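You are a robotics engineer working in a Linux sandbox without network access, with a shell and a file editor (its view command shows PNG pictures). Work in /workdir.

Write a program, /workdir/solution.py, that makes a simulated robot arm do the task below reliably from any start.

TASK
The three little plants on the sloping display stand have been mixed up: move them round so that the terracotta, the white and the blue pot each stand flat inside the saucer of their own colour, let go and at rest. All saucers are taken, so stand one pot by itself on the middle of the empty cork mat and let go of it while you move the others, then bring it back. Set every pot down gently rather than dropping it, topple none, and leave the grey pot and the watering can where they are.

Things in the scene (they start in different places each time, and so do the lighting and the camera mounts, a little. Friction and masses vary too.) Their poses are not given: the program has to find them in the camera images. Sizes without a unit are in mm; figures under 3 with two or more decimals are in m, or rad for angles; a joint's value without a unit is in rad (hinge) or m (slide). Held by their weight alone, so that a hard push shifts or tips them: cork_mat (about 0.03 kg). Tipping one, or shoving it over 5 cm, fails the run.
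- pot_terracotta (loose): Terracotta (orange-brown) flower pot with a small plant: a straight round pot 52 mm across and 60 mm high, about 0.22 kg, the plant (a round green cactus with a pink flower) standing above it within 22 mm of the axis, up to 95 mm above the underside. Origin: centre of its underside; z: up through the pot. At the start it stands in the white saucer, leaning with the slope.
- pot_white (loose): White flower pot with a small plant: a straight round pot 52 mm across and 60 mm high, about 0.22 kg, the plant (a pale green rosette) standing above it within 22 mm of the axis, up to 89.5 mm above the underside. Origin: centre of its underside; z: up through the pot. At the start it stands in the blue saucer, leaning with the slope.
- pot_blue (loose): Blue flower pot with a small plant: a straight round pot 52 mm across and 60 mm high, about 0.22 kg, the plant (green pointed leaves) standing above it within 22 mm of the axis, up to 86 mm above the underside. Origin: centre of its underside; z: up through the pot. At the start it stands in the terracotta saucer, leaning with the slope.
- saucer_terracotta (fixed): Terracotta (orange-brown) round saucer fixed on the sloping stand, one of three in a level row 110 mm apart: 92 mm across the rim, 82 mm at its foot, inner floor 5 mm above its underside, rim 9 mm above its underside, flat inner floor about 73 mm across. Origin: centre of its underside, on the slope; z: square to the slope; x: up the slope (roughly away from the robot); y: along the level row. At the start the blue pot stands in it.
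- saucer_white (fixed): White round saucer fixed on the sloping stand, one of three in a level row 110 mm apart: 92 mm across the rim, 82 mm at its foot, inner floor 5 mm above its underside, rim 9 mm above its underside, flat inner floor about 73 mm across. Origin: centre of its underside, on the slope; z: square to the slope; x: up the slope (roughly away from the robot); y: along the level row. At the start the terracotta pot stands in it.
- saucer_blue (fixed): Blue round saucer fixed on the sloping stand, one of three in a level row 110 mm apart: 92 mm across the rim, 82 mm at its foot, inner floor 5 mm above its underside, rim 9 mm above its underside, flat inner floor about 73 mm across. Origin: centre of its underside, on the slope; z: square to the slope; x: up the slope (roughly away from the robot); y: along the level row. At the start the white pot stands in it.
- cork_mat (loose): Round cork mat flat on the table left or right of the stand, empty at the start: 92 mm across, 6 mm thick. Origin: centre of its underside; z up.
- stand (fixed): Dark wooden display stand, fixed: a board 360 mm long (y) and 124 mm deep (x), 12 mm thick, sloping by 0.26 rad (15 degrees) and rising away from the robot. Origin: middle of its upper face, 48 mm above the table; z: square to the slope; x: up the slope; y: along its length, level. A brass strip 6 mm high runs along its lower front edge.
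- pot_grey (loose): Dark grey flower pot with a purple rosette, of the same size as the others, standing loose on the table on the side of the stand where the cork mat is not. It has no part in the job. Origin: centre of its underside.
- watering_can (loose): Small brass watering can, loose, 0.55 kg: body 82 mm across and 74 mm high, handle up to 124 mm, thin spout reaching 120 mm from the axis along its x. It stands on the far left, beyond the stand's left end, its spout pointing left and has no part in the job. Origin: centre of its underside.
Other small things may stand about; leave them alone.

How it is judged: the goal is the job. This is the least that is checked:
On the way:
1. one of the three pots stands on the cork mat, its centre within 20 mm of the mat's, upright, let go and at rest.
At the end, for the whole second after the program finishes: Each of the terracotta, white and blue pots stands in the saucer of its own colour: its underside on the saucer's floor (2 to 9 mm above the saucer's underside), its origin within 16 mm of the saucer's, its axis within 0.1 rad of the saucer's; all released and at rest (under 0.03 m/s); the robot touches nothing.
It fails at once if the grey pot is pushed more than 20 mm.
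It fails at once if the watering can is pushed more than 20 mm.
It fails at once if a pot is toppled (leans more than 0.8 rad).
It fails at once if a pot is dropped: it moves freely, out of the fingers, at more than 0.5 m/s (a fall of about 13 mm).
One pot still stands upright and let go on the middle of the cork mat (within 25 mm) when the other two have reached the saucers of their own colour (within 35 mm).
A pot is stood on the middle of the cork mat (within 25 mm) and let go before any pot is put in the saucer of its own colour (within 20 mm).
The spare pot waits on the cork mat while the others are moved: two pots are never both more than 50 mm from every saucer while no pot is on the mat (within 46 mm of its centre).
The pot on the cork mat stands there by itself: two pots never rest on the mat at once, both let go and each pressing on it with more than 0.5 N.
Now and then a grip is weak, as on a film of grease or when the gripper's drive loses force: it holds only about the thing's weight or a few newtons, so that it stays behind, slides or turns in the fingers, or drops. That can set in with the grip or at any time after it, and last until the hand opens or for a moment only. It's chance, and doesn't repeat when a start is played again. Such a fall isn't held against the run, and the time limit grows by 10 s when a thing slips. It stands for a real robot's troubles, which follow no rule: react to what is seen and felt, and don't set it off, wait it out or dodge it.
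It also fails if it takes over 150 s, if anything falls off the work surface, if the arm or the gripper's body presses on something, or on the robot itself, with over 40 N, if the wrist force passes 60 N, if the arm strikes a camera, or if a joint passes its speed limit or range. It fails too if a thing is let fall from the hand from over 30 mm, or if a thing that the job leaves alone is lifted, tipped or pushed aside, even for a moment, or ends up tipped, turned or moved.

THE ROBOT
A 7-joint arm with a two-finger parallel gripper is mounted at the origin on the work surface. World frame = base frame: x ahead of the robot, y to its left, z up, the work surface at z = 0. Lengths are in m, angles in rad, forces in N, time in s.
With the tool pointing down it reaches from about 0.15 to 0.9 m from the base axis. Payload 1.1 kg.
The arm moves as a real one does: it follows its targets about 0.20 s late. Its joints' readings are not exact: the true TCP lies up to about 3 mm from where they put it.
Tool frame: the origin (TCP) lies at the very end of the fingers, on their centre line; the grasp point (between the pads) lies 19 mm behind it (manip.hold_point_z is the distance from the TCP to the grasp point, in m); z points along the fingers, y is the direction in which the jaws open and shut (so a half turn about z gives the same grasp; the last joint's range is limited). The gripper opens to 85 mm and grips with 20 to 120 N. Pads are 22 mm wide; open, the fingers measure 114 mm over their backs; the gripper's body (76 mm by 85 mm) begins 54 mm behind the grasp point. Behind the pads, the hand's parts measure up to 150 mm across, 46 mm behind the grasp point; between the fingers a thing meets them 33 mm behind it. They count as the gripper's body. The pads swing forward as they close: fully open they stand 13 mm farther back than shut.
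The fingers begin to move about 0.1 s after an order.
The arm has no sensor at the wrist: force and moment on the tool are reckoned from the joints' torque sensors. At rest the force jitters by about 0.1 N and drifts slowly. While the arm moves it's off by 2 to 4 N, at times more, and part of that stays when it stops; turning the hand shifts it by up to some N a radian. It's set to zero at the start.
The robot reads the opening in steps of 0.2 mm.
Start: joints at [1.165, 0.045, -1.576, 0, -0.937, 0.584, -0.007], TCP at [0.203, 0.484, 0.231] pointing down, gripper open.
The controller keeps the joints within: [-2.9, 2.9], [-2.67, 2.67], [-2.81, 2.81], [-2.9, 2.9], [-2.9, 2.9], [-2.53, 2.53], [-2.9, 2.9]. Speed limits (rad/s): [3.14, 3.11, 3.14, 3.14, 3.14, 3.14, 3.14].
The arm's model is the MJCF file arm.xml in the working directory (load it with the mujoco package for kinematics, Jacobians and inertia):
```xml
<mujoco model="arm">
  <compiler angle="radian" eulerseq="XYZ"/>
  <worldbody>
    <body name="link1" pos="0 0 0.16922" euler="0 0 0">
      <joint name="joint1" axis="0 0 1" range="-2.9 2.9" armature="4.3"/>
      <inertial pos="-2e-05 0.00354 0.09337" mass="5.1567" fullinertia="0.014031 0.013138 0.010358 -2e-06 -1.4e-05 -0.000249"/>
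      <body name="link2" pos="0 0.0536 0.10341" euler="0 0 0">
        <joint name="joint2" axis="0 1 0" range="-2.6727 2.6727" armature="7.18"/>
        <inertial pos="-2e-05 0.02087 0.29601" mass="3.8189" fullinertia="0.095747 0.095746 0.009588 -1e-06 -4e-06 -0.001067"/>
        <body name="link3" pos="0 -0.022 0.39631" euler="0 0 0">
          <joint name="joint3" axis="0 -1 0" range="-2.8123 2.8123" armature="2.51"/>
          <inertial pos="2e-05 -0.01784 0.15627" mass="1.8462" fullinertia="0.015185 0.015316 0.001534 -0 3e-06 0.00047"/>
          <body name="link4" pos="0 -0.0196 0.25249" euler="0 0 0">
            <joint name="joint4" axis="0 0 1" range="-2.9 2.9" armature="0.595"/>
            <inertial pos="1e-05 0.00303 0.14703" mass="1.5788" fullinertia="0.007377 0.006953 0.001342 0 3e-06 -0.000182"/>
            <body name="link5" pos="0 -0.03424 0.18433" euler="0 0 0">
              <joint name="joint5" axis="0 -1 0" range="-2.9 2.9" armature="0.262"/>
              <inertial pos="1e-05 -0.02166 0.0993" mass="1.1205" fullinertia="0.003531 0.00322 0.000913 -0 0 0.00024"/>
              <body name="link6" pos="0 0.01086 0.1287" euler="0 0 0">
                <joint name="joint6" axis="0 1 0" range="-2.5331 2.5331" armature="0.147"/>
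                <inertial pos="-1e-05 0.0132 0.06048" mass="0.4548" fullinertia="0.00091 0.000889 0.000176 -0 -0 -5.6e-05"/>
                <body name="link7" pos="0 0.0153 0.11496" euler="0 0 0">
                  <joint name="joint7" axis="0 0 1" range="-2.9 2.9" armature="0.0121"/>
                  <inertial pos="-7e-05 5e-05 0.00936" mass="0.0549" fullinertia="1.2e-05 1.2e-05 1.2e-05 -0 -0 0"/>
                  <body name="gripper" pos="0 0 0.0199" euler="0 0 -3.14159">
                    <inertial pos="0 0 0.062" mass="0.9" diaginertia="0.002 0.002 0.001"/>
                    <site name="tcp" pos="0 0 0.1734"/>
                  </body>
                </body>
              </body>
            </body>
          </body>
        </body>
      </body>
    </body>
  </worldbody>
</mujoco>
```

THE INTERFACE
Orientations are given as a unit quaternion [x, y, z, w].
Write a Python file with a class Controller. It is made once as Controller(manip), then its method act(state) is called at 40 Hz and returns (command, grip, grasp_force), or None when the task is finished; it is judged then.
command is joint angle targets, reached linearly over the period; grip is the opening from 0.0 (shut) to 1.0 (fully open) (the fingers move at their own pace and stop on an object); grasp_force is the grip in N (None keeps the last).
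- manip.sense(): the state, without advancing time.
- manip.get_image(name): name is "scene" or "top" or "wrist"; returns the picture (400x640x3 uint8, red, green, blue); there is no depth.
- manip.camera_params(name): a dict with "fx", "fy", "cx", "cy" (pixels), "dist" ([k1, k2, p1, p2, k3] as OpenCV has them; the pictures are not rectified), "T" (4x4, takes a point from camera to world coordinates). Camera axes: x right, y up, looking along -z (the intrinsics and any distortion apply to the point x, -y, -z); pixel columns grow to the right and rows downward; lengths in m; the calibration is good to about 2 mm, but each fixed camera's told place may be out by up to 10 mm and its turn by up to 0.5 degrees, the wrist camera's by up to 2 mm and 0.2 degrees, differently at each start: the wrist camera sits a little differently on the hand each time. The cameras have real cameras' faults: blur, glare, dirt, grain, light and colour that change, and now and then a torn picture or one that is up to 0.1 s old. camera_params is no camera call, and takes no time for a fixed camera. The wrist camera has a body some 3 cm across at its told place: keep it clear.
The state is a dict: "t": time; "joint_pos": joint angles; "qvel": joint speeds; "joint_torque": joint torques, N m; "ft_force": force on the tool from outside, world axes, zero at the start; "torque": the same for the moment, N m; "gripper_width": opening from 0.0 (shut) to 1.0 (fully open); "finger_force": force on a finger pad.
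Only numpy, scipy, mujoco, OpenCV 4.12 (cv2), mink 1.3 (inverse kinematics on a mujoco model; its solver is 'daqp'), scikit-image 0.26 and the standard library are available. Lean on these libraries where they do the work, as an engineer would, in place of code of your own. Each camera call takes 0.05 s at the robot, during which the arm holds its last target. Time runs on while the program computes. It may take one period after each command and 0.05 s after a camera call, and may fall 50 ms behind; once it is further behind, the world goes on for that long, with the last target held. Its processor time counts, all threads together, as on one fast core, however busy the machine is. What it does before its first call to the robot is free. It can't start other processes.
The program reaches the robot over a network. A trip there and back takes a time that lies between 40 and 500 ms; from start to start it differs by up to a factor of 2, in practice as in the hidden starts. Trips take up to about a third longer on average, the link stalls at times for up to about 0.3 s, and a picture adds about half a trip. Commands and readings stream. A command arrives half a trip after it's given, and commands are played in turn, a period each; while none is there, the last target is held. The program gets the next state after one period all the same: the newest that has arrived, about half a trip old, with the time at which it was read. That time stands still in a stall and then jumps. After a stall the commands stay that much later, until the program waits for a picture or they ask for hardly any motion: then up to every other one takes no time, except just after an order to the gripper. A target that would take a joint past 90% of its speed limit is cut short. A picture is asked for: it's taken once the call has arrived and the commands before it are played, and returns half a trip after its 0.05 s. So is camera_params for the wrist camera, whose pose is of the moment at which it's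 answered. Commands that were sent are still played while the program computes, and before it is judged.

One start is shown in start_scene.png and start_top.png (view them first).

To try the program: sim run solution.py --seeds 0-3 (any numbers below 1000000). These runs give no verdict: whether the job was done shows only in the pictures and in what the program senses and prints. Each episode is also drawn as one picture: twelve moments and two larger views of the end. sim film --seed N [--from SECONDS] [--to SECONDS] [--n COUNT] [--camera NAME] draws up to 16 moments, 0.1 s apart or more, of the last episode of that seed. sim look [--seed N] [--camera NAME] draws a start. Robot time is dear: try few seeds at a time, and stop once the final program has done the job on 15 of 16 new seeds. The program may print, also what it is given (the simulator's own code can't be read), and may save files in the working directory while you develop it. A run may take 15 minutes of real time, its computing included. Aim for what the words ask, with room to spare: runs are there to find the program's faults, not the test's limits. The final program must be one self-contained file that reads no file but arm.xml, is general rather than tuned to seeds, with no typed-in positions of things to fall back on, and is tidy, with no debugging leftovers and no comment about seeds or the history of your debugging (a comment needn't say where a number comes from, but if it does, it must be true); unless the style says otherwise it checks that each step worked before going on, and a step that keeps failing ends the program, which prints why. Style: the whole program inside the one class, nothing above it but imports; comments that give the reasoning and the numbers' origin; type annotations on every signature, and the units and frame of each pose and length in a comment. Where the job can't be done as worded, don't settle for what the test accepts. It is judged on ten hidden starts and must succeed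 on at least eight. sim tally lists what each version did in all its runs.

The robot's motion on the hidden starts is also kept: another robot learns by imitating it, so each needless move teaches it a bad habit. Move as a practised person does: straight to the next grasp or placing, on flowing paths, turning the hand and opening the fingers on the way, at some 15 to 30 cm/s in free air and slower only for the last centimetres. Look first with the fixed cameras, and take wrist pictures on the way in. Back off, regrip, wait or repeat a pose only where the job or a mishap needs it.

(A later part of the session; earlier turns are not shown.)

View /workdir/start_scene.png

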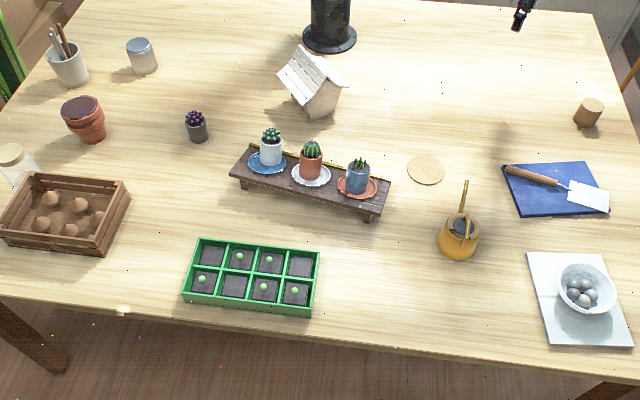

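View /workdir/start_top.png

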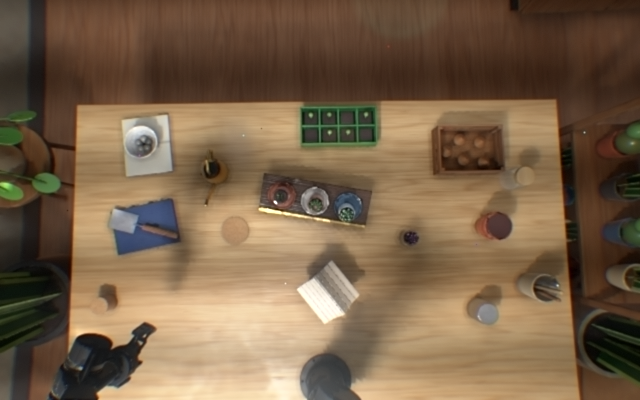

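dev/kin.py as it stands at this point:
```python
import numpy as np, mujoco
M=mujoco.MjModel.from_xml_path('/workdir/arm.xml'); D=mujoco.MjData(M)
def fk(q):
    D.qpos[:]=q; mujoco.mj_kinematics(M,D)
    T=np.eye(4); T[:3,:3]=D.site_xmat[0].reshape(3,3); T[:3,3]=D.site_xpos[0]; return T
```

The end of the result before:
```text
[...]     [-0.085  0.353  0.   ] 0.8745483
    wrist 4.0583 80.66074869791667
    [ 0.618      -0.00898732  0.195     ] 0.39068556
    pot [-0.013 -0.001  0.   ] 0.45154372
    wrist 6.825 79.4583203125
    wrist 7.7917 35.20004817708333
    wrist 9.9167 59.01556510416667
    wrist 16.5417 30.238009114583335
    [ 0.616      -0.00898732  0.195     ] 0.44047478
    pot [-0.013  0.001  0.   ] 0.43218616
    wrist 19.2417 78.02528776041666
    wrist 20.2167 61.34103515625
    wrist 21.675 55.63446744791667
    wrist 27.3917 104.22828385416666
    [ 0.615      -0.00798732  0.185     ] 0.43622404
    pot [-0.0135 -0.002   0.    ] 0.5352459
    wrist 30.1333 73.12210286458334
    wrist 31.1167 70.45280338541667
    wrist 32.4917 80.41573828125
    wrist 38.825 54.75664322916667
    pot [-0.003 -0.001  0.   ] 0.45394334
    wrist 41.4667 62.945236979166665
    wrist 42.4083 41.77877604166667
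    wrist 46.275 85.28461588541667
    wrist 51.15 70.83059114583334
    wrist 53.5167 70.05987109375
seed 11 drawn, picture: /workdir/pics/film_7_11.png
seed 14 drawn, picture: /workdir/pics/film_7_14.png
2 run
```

```bash
cd /workdir/dev; cat > t4.py <<'E'
from kin import *; import pickle,glob,cv2
np.set_printoptions(precision=1,suppress=True,linewidth=200)
for n,f in enumerate(sorted(glob.glob('../data/p2*'))):
    log,pics=pickle.load(open(f,'rb'))
    ims=[p[1] for p in pics if p[0]=='wrist']; ims+= [ims[0]*0]*2
    cv2.imwrite(f'/tmp/w{n}.png',np.vstack([np.hstack([i[:,80:560] for i in ims[k:k+4]]) for k in range(0,20,4)])[...,::-1])
    if n==0:
      for i,(st,q,g,tag) in enumerate(log[:1100]):
        if tag in('close','lift','place','open','down') and i%3==0: print(tag,'%.2f'%st['t'],fk(q)[:3,3]*1e3,fk(st['joint_pos'])[:3,3]*1e3,st['ft_force'],'%.1f %.1f'%(st['gripper_width']*85,st['finger_force']))
E
python t4.py
```

View /tmp/w0.png

View /tmp/w1.png

```text
down 4.72 [ 497.4 -104.3  168.6] [ 497.1 -103.8  168.9] [-0.5  1.4  0.5] 84.9 0.0
down 4.79 [ 498.7 -104.5  167.3] [ 497.2 -103.9  168.9] [-0.6  1.9  0.8] 84.9 0.0
down 4.87 [ 502.1 -105.2  163.7] [ 497.2 -104.   168.9] [-0.8  2.   0.7] 84.9 0.0
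down 4.95 [ 507.4 -106.2  157.3] [ 497.2 -104.1  168.8] [-0.8  2.   0.4] 84.9 0.0
down 5.01 [ 512.9 -107.3  148.7] [ 497.3 -104.2  168.8] [-1.   2.2  0.5] 84.9 0.0
down 5.09 [ 517.3 -108.2  138.7] [ 497.7 -104.2  168.5] [-2.   1.7  0.7] 84.9 0.0
down 5.17 [ 520.5 -108.9  128.1] [ 499.2 -104.6  167.4] [-1.5  1.   1.1] 84.9 0.0
down 5.24 [ 523.1 -109.6  118. ] [ 501.9 -105.1  164.9] [-1.2  1.3  1. ] 84.9 0.0
down 5.33 [ 525.3 -110.1  109.6] [ 506.6 -106.2  159.2] [-4.1  0.7 -0.3] 84.9 0.0
down 5.39 [ 527.  -110.5  103.2] [ 510.8 -107.   152.4] [-2.4  1.6  2. ] 84.9 0.0
down 5.47 [ 528.2 -110.8   98.3] [ 516.1 -108.1  143. ] [-2.2  0.9  0.4] 84.9 0.0
down 5.55 [ 529.3 -111.1   94.1] [ 521.2 -109.3  134.7] [-2.3  1.6  1.7] 84.9 0.0
down 5.62 [ 530.2 -111.3   90.8] [ 524.1 -110.   125.1] [-1.9  1.2  2.2] 84.9 0.0
down 5.70 [ 530.7 -111.4   88.9] [ 525.4 -110.2  115.5] [-1.4  0.4 -0.4] 84.9 0.0
down 5.78 [ 530.9 -111.4   88.2] [ 526.4 -110.4  107.7] [-1.9  0.5  1.9] 84.9 0.0
down 5.83 [ 530.9 -111.4   88.1] [ 527.2 -110.6  103.6] [-2.2 -0.2 -0.8] 84.9 0.0
close 5.92 [ 530.9 -111.4   88.1] [ 528.7 -110.9   97.6] [-1.7  0.3  1.8] 84.9 0.0
close 5.99 [ 530.9 -111.4   88.1] [ 529.7 -111.1   93.9] [-1.6  1.6  1.8] 84.9 0.0
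close 6.07 [ 530.9 -111.4   88.1] [ 530.3 -111.2   91.2] [-1.6  1.6  1. ] 84.9 0.0
close 6.15 [ 530.9 -111.4   88.1] [ 530.6 -111.3   89.6] [-3.7  2.   1.5] 84.9 0.0
close 6.22 [ 530.9 -111.4   88.1] [ 530.9 -111.4   89. ] [-2.8  2.   1.4] 79.5 0.0
close 6.30 [ 530.9 -111.4   88.1] [ 531.  -111.4   88.7] [-3.5  1.8  1.7] 69.4 0.0
close 6.38 [ 530.9 -111.4   88.1] [ 531.1 -111.5   88.6] [-3.5  1.6  1.6] 58.8 0.0
close 6.42 [ 530.9 -111.4   88.1] [ 531.1 -111.5   88.6] [-4.5  0.7  6.8] 51.4 4.6
close 6.53 [ 530.9 -111.4   88.1] [ 531.2 -111.5   88.8] [-9.6  3.6 20.4] 50.7 29.9
close 6.59 [ 530.9 -111.4   88.1] [ 531.2 -111.5   88.8] [-9.4  3.6 20.5] 50.7 29.9
close 6.66 [ 530.9 -111.4   88.1] [ 531.2 -111.5   88.8] [-9.4  3.5 20.6] 50.7 29.9
close 6.74 [ 530.9 -111.4   88.1] [ 531.2 -111.5   88.8] [-9.5  3.6 20.5] 50.7 29.9
close 6.83 [ 530.9 -111.4   88.1] [ 531.2 -111.5   88.8] [-9.3  3.5 20.6] 50.7 29.9
close 6.89 [ 530.9 -111.4   88.1] [ 531.2 -111.5   88.8] [-9.5  3.7 20.5] 50.7 29.9
close 6.95 [ 530.9 -111.4   88.1] [ 531.2 -111.5   88.8] [-9.5  3.8 20.3] 50.7 29.9
lift 7.30 [ 530.9 -111.4   88.1] [ 531.2 -111.5   88.8] [-9.6  3.6 20.5] 50.7 29.9
lift 7.42 [ 530.7 -111.4   88.7] [ 531.2 -111.5   88.8] [-9.5  3.7 20.4] 50.7 29.9
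lift 7.48 [ 530.2 -111.3   90.6] [ 531.2 -111.5   88.8] [-9.5  3.7 20.4] 50.7 29.9
lift 7.58 [ 529.2 -111.    94.4] [ 531.2 -111.5   88.8] [-9.5  3.7 20.4] 50.7 29.9
lift 7.64 [ 528.  -110.8   99.1] [ 531.2 -111.5   88.8] [-9.4  3.6 20.5] 50.7 29.9
lift 7.71 [ 527.  -110.5  102.9] [ 531.2 -111.5   88.8] [-9.3  3.5 20.5] 50.7 29.9
lift 7.76 [ 526.5 -110.4  104.9] [ 531.2 -111.5   88.8] [-9.4  3.6 20.6] 50.7 29.9
lift 7.88 [ 526.4 -110.4  105.4] [ 531.1 -111.5   89.3] [-2.2  2.3 -1.1] 50.6 31.5
lift 7.95 [ 526.4 -110.4  105.5] [ 529.1 -111.1   91.2] [-2.8  2.  -1.8] 50.6 31.5
place 10.26 [ 477.1 -327.3   66. ] [ 478.4 -325.5   68.5] [-0.2  1.2  1.5] 50.6 31.5
place 10.32 [ 477.1 -327.3   65.6] [ 478.  -326.    67.8] [ 0.4  1.5 -0. ] 50.6 31.5
place 10.41 [ 477.1 -327.3   64.3] [ 477.8 -326.5   67.4] [ 0.2  2.4 -0.9] 50.6 31.5
place 10.47 [ 477.1 -327.3   61.9] [ 477.6 -326.7   67.1] [-0.1  2.6 -0.6] 50.6 31.5
place 10.53 [ 477.1 -327.3   58.5] [ 477.5 -326.9   66.8] [-0.1  2.7 -0.7] 50.6 31.5
place 10.63 [ 477.1 -327.3   54.8] [ 477.3 -327.    66.3] [-0.3  1.8 -1. ] 50.6 31.5
place 10.71 [ 477.1 -327.3   51.1] [ 477.  -327.    65.7] [ 0.4  0.9 -1. ] 50.6 31.5
place 10.78 [ 477.1 -327.3   47.9] [ 476.7 -326.8   64.6] [-0.1 -0.  -1.2] 50.6 31.5
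place 10.81 [ 477.1 -327.3   45.8] [ 476.5 -326.7   64.2] [ 0.1  0.1 -1.7] 50.6 31.5
place 10.92 [ 477.1 -327.3   44.6] [ 477.3 -327.4   62. ] [-1.2  0.5 -0.8] 50.6 31.5
place 10.98 [ 477.1 -327.3   44.1] [ 478.4 -328.2   59.7] [ 0.1 -0.2 -0.4] 50.6 31.5
place 11.07 [ 477.1 -327.3   43.7] [ 478.1 -328.    55.4] [-1.1  0.2  0.5] 50.6 31.5
place 11.14 [ 477.1 -327.3   43.4] [ 477.4 -327.6   51.4] [-2.   0.9 -1.9] 50.6 31.5
place 11.22 [ 477.1 -327.3   43. ] [ 477.  -327.3   48. ] [-1.   0.1 -0.7] 50.6 31.5
place 11.31 [ 477.1 -327.3   42.6] [ 476.9 -327.2   45.9] [-0.1 -0.1 -0.4] 50.6 31.5
place 11.38 [ 477.1 -327.3   42.2] [ 477.  -327.3   44.9] [ 0.1  0.8 -0.7] 50.6 31.5
place 11.46 [ 477.1 -327.3   41.9] [ 477.1 -327.4   44.4] [-0.1  0.1 -0.9] 50.6 31.5
place 11.53 [ 477.1 -327.3   41.5] [ 477.2 -327.4   43.9] [ 0.2 -0.1 -0.9] 50.6 31.5
place 11.59 [ 477.1 -327.3   41.1] [ 477.2 -327.4   43.6] [-0.4 -0.2 -1.5] 50.6 31.5
place 11.68 [ 477.1 -327.3   40.7] [ 477.2 -327.4   43. ] [-0.1  0.5 -1. ] 50.6 31.5
place 11.75 [ 477.1 -327.3   40.4] [ 477.1 -327.4   42.6] [-0.4 -0.1 -1. ] 50.6 31.5
place 11.82 [ 477.1 -327.3   40. ] [ 477.1 -327.4   42.2] [ 0.   0.4 -0.2] 50.6 31.5
place 11.91 [ 477.1 -327.3   39.6] [ 477.1 -327.4   41.7] [-0.3  0.2 -0.7] 50.6 31.5
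place 11.98 [ 477.1 -327.3   39.3] [ 477.1 -327.3   41.4] [0.  0.7 3.3] 50.6 31.8
place 12.03 [ 477.1 -327.3   39.1] [ 477.1 -327.4   41.4] [-0.3  1.2  5.2] 50.6 32.0
place 12.12 [ 477.1 -327.3   39. ] [ 477.2 -327.4   41.4] [-0.9  2.   7.4] 50.6 32.1
place 12.16 [ 477.1 -327.3   39. ] [ 477.1 -327.4   41.3] [-1.1  1.9 11. ] 50.6 32.4
place 12.28 [ 477.1 -327.3   39. ] [ 477.2 -327.4   41.3] [-2.2  2.8 14.7] 50.6 32.7
place 12.35 [ 477.1 -327.3   39. ] [ 477.2 -327.4   41.3] [-2.2  3.  16.6] 50.6 32.9
place 12.43 [ 477.1 -327.3   39. ] [ 477.2 -327.4   41.3] [-2.5  3.4 17.4] 50.6 33.0
place 12.50 [ 477.1 -327.3   39. ] [ 477.2 -327.4   41.3] [-2.6  3.4 17.7] 50.6 33.0
place 12.57 [ 477.1 -327.3   39. ] [ 477.2 -327.4   41.3] [-2.7  3.4 17.9] 50.6 33.0
place 12.65 [ 477.1 -327.3   39. ] [ 477.2 -327.4   41.3] [-2.8  3.5 18. ] 50.6 33.0
place 12.73 [ 477.1 -327.3   39. ] [ 477.2 -327.4   41.3] [-2.7  3.3 18. ] 50.6 33.0
place 12.80 [ 477.1 -327.3   39. ] [ 477.2 -327.4   41.3] [-2.7  3.2 17.9] 50.6 33.0
open 12.84 [ 477.1 -327.3   39. ] [ 477.2 -327.4   41.3] [-2.8  3.4 18. ] 50.6 33.0
open 12.96 [ 477.1 -327.3   39. ] [ 477.2 -327.4   41.3] [-2.7  3.4 18.1] 50.6 33.0
open 13.02 [ 477.1 -327.3   39. ] [ 477.2 -327.4   41.3] [-2.7  3.7 18.1] 50.6 33.0
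open 13.08 [ 477.1 -327.3   39. ] [ 477.2 -327.4   41.3] [-2.8  3.5 17.9] 50.6 33.0
open 13.11 [ 477.1 -327.3   39. ] [ 477.2 -327.4   41.3] [-2.6  3.5 18. ] 50.6 33.0
open 13.25 [ 477.1 -327.3   39. ] [ 477.8 -327.8   39.7] [-1.4  0.   1. ] 64.7 0.0
open 13.29 [ 477.1 -327.3   39. ] [ 477.6 -327.7   39.2] [-2.   0.3  1.7] 70.6 0.0
open 13.41 [ 477.1 -327.3   39. ] [ 477.3 -327.5   38.8] [-1.4  0.2  1.1] 84.6 0.0
open 13.48 [ 477.1 -327.3   39. ] [ 477.3 -327.5   38.8] [-1.4  0.2  0.8] 84.9 0.0
open 13.53 [ 477.1 -327.3   39. ] [ 477.3 -327.5   38.8] [-1.5  0.4  0.9] 84.9 0.0
down 16.32 [530.9   5.3 168.8] [527.7  -7.  169.9] [-1.2  1.6 -0.3] 84.9 0.0
down 16.88 [531.1   5.3 168.2] [530.7   4.8 168.9] [-3.2  1.  -0.5] 84.9 0.0
down 16.97 [531.8   5.5 165.6] [530.8   5.  168.9] [-2.8  0.6 -0.3] 84.9 0.0
down 17.04 [533.5   5.9 159.6] [530.8   5.1 168.9] [-3.   0.6 -0.5] 84.9 0.0
down 17.09 [536.    6.2 150.6] [530.9   5.1 168.8] [-3.   0.7 -0.3] 84.9 0.0
down 17.18 [538.9   6.1 140. ] [531.1   5.2 168.8] [-3.1 -0.8 -0.6] 84.9 0.0
down 17.24 [541.8   5.6 129.2] [531.6   5.4 168.7] [-3.1  0.1 -0.3] 84.9 0.0
down 17.34 [544.4   5.  118.9] [533.6   5.7 166.4] [-3.6  0.7 -0.7] 84.9 0.0
down 17.39 [546.7   4.4 110.1] [534.9   5.9 162.7] [-2.2 -0.1  0.8] 84.9 0.0
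down 17.48 [548.4   4.  103.4] [537.    6.2 153.1] [-0.1  1.9 -1. ] 84.9 0.0
down 17.56 [549.7   3.7  98.3] [539.2   6.5 141.3] [-0.2  2.   0.7] 84.9 0.0
down 17.64 [550.9   3.5  94. ] [541.7   6.8 129.2] [-0.9  2.1  0.2] 84.9 0.0
down 17.71 [551.8   3.3  90.6] [543.6   6.6 120.2] [-2.7  2.   0.3] 84.9 0.0
down 17.77 [552.3   3.1  88.4] [545.2   6.  113.4] [-2.9  2.2  0.4] 84.9 0.0
down 17.82 [552.6   3.1  87.5] [546.6   5.4 107.7] [-2.   0.4  0.2] 84.9 0.0
down 17.93 [552.6   3.1  87.3] [548.9   4.4  99.9] [-1.6  0.8  0.8] 84.9 0.0
close 17.99 [552.6   3.1  87.3] [550.    4.   96.7] [-1.3 -0.2  0.7] 84.9 0.0
close 18.09 [552.6   3.1  87.3] [551.3   3.5  92.2] [-1.2  0.9 -0.2] 84.9 0.0
close 18.15 [552.6   3.1  87.3] [551.8   3.4  90.3] [-1.8  1.  -0.8] 84.9 0.0
close 18.24 [552.6   3.1  87.3] [552.2   3.2  88.6] [-0.9 -0.4 -0.4] 84.9 0.0
close 18.31 [552.6   3.1  87.3] [552.5   3.1  88.1] [-1.6 -0.2 -0.4] 83.7 0.0
close 18.39 [552.6   3.1  87.3] [552.7   3.1  87.9] [-1.4  0.2 -0.2] 72.9 0.0
close 18.46 [552.6   3.1  87.3] [552.7   3.1  87.8] [-1.8  0.2 -0.1] 63.6 0.0
close 18.52 [552.6   3.1  87.3] [552.7   3.1  87.7] [-1.8  0.2 -0.1] 53.9 0.0
close 18.54 [552.6   3.1  87.3] [552.7   3.1  87.7] [-2.6  1.5  4.7] 51.4 5.3
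close 18.54 [552.6   3.1  87.3] [552.7   3.1  87.7] [-2.6  1.5  4.7] 51.4 5.3
close 18.76 [552.6   3.1  87.3] [553.    3.1  87.9] [-7.6  3.  18.1] 50.7 30.6
close 18.84 [552.6   3.1  87.3] [553.    3.1  87.9] [-7.6  2.9 18. ] 50.7 30.6
close 18.88 [552.6   3.1  87.3] [552.9   3.   87.9] [-7.5  2.9 18. ] 50.7 30.6
close 18.99 [552.6   3.1  87.3] [553.    3.1  87.9] [-7.7  3.  18. ] 50.7 30.6
close 19.06 [552.6   3.1  87.3] [552.9   3.1  87.9] [-7.7  2.9 17.9] 50.7 30.6
lift 19.47 [552.6   3.1  87.3] [552.9   3.1  87.9] [-7.6  3.2 18. ] 50.7 30.6
lift 19.54 [552.4   3.1  87.9] [552.9   3.1  87.9] [-7.6  2.9 18. ] 50.7 30.6
lift 19.60 [551.9   3.2  89.9] [552.9   3.1  87.9] [-7.6  3.1 17.9] 50.7 30.6
lift 19.69 [551.    3.5  93.7] [553.    3.1  87.9] [-7.4  3.  18. ] 50.7 30.6
lift 19.77 [549.7   3.7  98.3] [553.    3.1  87.9] [-7.5  3.1 18.1] 50.7 30.6
lift 19.84 [548.8   4.  102.1] [553.    3.1  87.9] [-7.7  2.9 18. ] 50.7 30.6
lift 19.90 [548.2   4.1 104.1] [552.9   3.1  87.9] [-7.5  2.9 18.1] 50.7 30.6
lift 19.99 [548.1   4.1 104.7] [552.9   3.   88.2] [-0.8  0.6 -2.7] 50.6 31.5
lift 20.03 [548.1   4.1 104.7] [552.6   3.   88.8] [-0.1  0.6 -2.5] 50.6 31.5
place 21.73 [ 518.8 -102.5  110.7] [ 519.7 -101.   111.7] [-2.5  2.2 -1.7] 50.6 31.5
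place 21.82 [ 519.  -102.5  110.2] [ 519.2 -101.5  111.2] [-2.4  3.1 -1.5] 50.6 31.5
place 21.90 [ 519.4 -102.6  108.5] [ 519.1 -101.7  111. ] [-2.6  2.7 -1.5] 50.6 31.5
place 21.97 [ 520.1 -102.8  105.8] [ 519.  -101.8  110.9] [-2.8  2.8 -1.5] 50.6 31.5
place 22.03 [ 521.  -103.   102.4] [ 518.9 -102.   110.9] [-2.7  2.8 -1.4] 50.6 31.5
place 22.13 [ 521.9 -103.2   98.7] [ 518.9 -102.2  110.7] [-2.1  2.3 -1.4] 50.6 31.5
place 22.21 [ 522.8 -103.4   95.3] [ 518.9 -102.3  110.6] [-1.8  2.4 -1.5] 50.6 31.5
place 22.26 [ 523.5 -103.6   92.5] [ 518.9 -102.4  110.5] [-1.7  2.6 -1.7] 50.6 31.5
place 22.29 [ 524.  -103.7   90.8] [ 519.  -102.4  110.2] [-2.   3.1 -1.6] 50.6 31.5
place 22.38 [ 524.2 -103.8   90. ] [ 520.  -102.7  108. ] [-1.7  1.3 -0.6] 50.6 31.5
place 22.51 [ 524.3 -103.8   89.5] [ 521.4 -103.1  101.8] [-1.2  1.9 -1. ] 50.6 31.5
place 22.57 [ 524.4 -103.8   89.2] [ 521.8 -103.2   98.8] [-2.9  0.8 -1.4] 50.6 31.5
place 22.66 [ 524.5 -103.8   88.8] [ 522.5 -103.3   94.9] [-1.7  0.8 -1.3] 50.6 31.5
place 22.73 [ 524.6 -103.9   88.4] [ 523.1 -103.5   92.8] [-1.3  2.   0.1] 50.6 31.5
place 22.81 [ 524.7 -103.9   88.1] [ 523.5 -103.6   91. ] [-0.6  2.1 -0.3] 50.6 31.5
place 22.88 [ 524.8 -103.9   87.7] [ 523.9 -103.7   90.2] [-1.5  0.9 -0.5] 50.6 31.5
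place 22.96 [ 524.9 -103.9   87.4] [ 524.2 -103.7   89.7] [-1.   0.1 -0.6] 50.6 31.5
place 23.03 [ 525.  -103.9   87. ] [ 524.4 -103.7   89.3] [-2.  -0.2 -0.4] 50.6 31.5
place 23.09 [ 525.1 -104.    86.6] [ 524.6 -103.8   89. ] [-1.4 -0.3 -0.7] 50.6 31.5
place 23.18 [ 525.2 -104.    86.3] [ 524.6 -103.8   88.5] [-1.5 -0.3 -0.7] 50.6 31.5
place 23.26 [ 525.2 -104.    85.9] [ 524.8 -103.8   88.1] [-1.9 -0.7 -0.8] 50.6 31.5
place 23.32 [ 525.3 -104.    85.5] [ 524.8 -103.8   87.8] [-1.9 -0.1 -1.4] 50.6 31.5
place 23.40 [ 525.4 -104.1   85.2] [ 524.9 -103.8   87.4] [-3.4  1.7  1.4] 50.6 31.9
place 23.48 [ 525.5 -104.1   84.9] [ 524.9 -103.8   87.3] [-5.4  2.7  7.7] 50.6 32.4
place 23.56 [ 525.5 -104.1   84.8] [ 524.9 -103.8   87.3] [-7.7  3.1 12.2] 50.6 32.7
place 23.62 [ 525.6 -104.1   84.7] [ 524.9 -103.8   87.3] [-9.6  3.7 16.2] 50.6 33.1
place 23.69 [ 525.6 -104.1   84.7] [ 524.9 -103.8   87.3] [-10.9   4.2  19.8] 50.6 33.4
place 23.77 [ 525.6 -104.1   84.7] [ 525.  -103.8   87.2] [-13.3   4.5  23.9] 50.6 33.8
place 23.82 [ 525.6 -104.1   84.7] [ 524.9 -103.9   87.2] [-14.1   4.7  26.5] 50.6 34.0
place 23.88 [ 525.6 -104.1   84.7] [ 525.  -103.8   87.2] [-15.5   4.8  28.6] 50.6 34.2
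place 24.00 [ 525.6 -104.1   84.7] [ 525.  -103.9   87.2] [-15.9   5.1  29.9] 50.6 34.4
place 24.08 [ 525.6 -104.1   84.7] [ 524.9 -103.8   87.2] [-16.    5.1  30.2] 50.6 34.4
place 24.16 [ 525.6 -104.1   84.7] [ 525.  -103.8   87.2] [-16.6   5.2  30.2] 50.6 34.4
place 24.23 [ 525.6 -104.1   84.7] [ 525.  -103.8   87.2] [-16.3   5.2  30.4] 50.6 34.4
place 24.27 [ 525.6 -104.1   84.7] [ 525.  -103.8   87.2] [-16.5   5.1  30.4] 50.6 34.4
open 24.38 [ 525.6 -104.1   84.7] [ 525.  -103.8   87.2] [-16.4   5.2  30.5] 50.6 34.4
open 24.43 [ 525.6 -104.1   84.7] [ 525.  -103.9   87.2] [-16.4   5.3  30.5] 50.6 34.4
open 24.52 [ 525.6 -104.1   84.7] [ 525.  -103.9   87.2] [-16.4   5.2  30.6] 50.6 34.4
open 24.58 [ 525.6 -104.1   84.7] [ 525.  -103.9   87.2] [-16.5   5.2  30.4] 50.6 34.4
open 24.63 [ 525.6 -104.1   84.7] [ 525.  -103.9   87.1] [-8.6  2.9 15. ] 51.1 16.2
open 24.73 [ 525.6 -104.1   84.7] [ 526.7 -104.2   86. ] [-3.4  1.1 -0.9] 64.8 0.0
open 24.82 [ 525.6 -104.1   84.7] [ 526.4 -104.1   85.2] [-3.1  0.4 -1.4] 76.1 0.0
open 24.89 [ 525.6 -104.1   84.7] [ 526.2 -104.1   84.9] [-2.7  0.1 -1.5] 84.6 0.0
open 24.97 [ 525.6 -104.1   84.7] [ 526.2 -104.1   84.8] [-2.3 -0.1 -1.5] 84.9 0.0
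open 25.06 [ 525.6 -104.1   84.7] [ 526.1 -104.1   84.8] [-2.1 -0.1 -1.6] 84.9 0.0
down 27.59 [553.9 115.2 168.6] [553.8 114.8 168.9] [-1.5 -0.5  0.1] 84.9 0.0
down 27.71 [553.3 115.5 166.9] [553.9 115.  168.8] [-1.1 -0.6  0.1] 84.9 0.0
down 27.76 [551.8 116.1 162.2] [553.9 115.1 168.8] [-1.6 -0.5  0.1] 84.9 0.0
down 27.85 [549.9 116.9 154.1] [553.9 115.1 168.8] [-1.4 -0.6 -0.1] 84.9 0.0
down 27.93 [549.  117.5 144. ] [553.9 115.2 168.8] [-1.5 -0.5  0.4] 84.9 0.0
down 27.99 [550.  117.5 133.2] [554.  115.3 168.8] [-1.6 -0.4  0.3] 84.9 0.0
down 28.04 [552.3 117.  122.4] [554.3 115.7 168.8] [-1.6 -0.6  0.5] 84.9 0.0
down 28.09 [554.9 116.4 112.4] [554.5 116.1 167.9] [-1.2  0.4  1.8] 84.9 0.0
down 28.21 [557.1 115.9 104.1] [552.8 117.2 158.6] [-3.   2.7  2.6] 84.9 0.0
down 28.30 [558.7 115.5  97.9] [550.6 117.4 146.6] [-2.1  2.5  2.6] 84.9 0.0
down 28.38 [559.9 115.2  93.1] [549.6 117.3 138.3] [-2.8  1.8 -0.1] 84.9 0.0
down 28.43 [561. 115.  89.] [550.5 117.6 132.9] [-4.   1.   1.4] 84.9 0.0
down 28.53 [561.8 114.8  85.8] [553.1 118.4 122. ] [-3.7  2.2  1.3] 84.9 0.0
down 28.61 [562.3 114.7  83.9] [554.8 118.1 113. ] [-3.3  1.1  0.7] 84.9 0.0
down 28.68 [562.5 114.7  83.3] [556.3 117.2 105. ] [-1.8  2.3  0.5] 84.9 0.0
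down 28.76 [562.5 114.7  83.2] [557.9 116.4  98.6] [-2.1  2.   1.8] 84.9 0.0
close 28.81 [562.5 114.7  83.2] [558.9 116.   95.2] [-1.7  0.4  1.2] 84.9 0.0
close 28.91 [562.5 114.7  83.2] [560.6 115.3  89.7] [-2.5  0.2  2.6] 84.9 0.0
close 28.98 [562.5 114.7  83.2] [561.3 115.   87.1] [-3.8 -1.3  2.5] 84.9 0.0
close 29.03 [562.5 114.7  83.2] [561.8 114.9  85.5] [-2.3 -0.3  1.4] 84.9 0.0
close 29.11 [562.5 114.7  83.2] [562.2 114.7  84.4] [-2.6  0.2  1. ] 81.6 0.0
close 29.19 [562.5 114.7  83.2] [562.5 114.7  83.9] [-3.9  0.4  1.2] 70.6 0.0
close 29.27 [562.5 114.7  83.2] [562.6 114.7  83.7] [-3.8  0.3  1.2] 60.1 0.0
close 29.33 [562.5 114.7  83.2] [562.7 114.7  83.8] [-15.9   1.   23.1] 50.7 29.8
close 29.43 [562.5 114.7  83.2] [563.  114.8  83.9] [-10.3   1.4  18.7] 50.6 31.1
close 29.51 [562.5 114.7  83.2] [563.  114.8  83.9] [-10.1   1.6  18.9] 50.6 31.1
close 29.55 [562.5 114.7  83.2] [563.  114.9  83.9] [-10.2   1.4  19. ] 50.6 31.1
close 29.66 [562.5 114.7  83.2] [562.9 114.8  83.9] [-10.3   1.3  18.8] 50.6 31.1
close 29.73 [562.5 114.7  83.2] [562.9 114.8  83.9] [-10.2   1.5  18.9] 50.6 31.1
close 29.79 [562.5 114.7  83.2] [563.  114.8  83.9] [-10.1   1.4  18.7] 50.6 31.1
close 29.88 [562.5 114.7  83.2] [562.9 114.8  83.9] [-10.3   1.5  18.8] 50.6 31.1
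lift 30.24 [562.5 114.7  83.3] [563.  114.8  83.9] [-10.4   1.5  18.7] 50.6 31.1
lift 30.36 [562.2 114.7  84.2] [563.  114.8  83.9] [-10.4   1.5  18.9] 50.6 31.1
lift 30.43 [561.6 114.9  86.8] [563.  114.8  83.9] [-10.3   1.4  18.6] 50.6 31.1
lift 30.47 [560.5 115.1  91.1] [562.9 114.8  83.9] [-10.2   1.5  18.9] 50.6 31.1
lift 30.57 [559.3 115.4  95.7] [562.9 114.8  83.9] [-10.2   1.5  19. ] 50.6 31.1
lift 30.65 [558.4 115.6  98.9] [563.  114.8  83.9] [-10.3   1.5  18.8] 50.6 31.1
lift 30.71 [558.1 115.7 100.3] [563.  114.8  83.9] [-10.1   1.4  18.8] 50.6 31.1
lift 30.81 [558.  115.7 100.6] [562.9 114.8  84.2] [-3.5  0.3  0.1] 50.6 31.5
place 32.51 [543.9   3.5 110.8] [544.4   5.1 111.5] [-2.   2.  -1.8] 50.6 31.5
place 32.59 [544.    3.5 110.4] [544.1   4.6 111.1] [-2.9  1.8 -0.9] 50.6 31.5
place 32.65 [544.3   3.4 109.2] [544.    4.4 110.9] [-2.1  1.9 -0.2] 50.6 31.5
```

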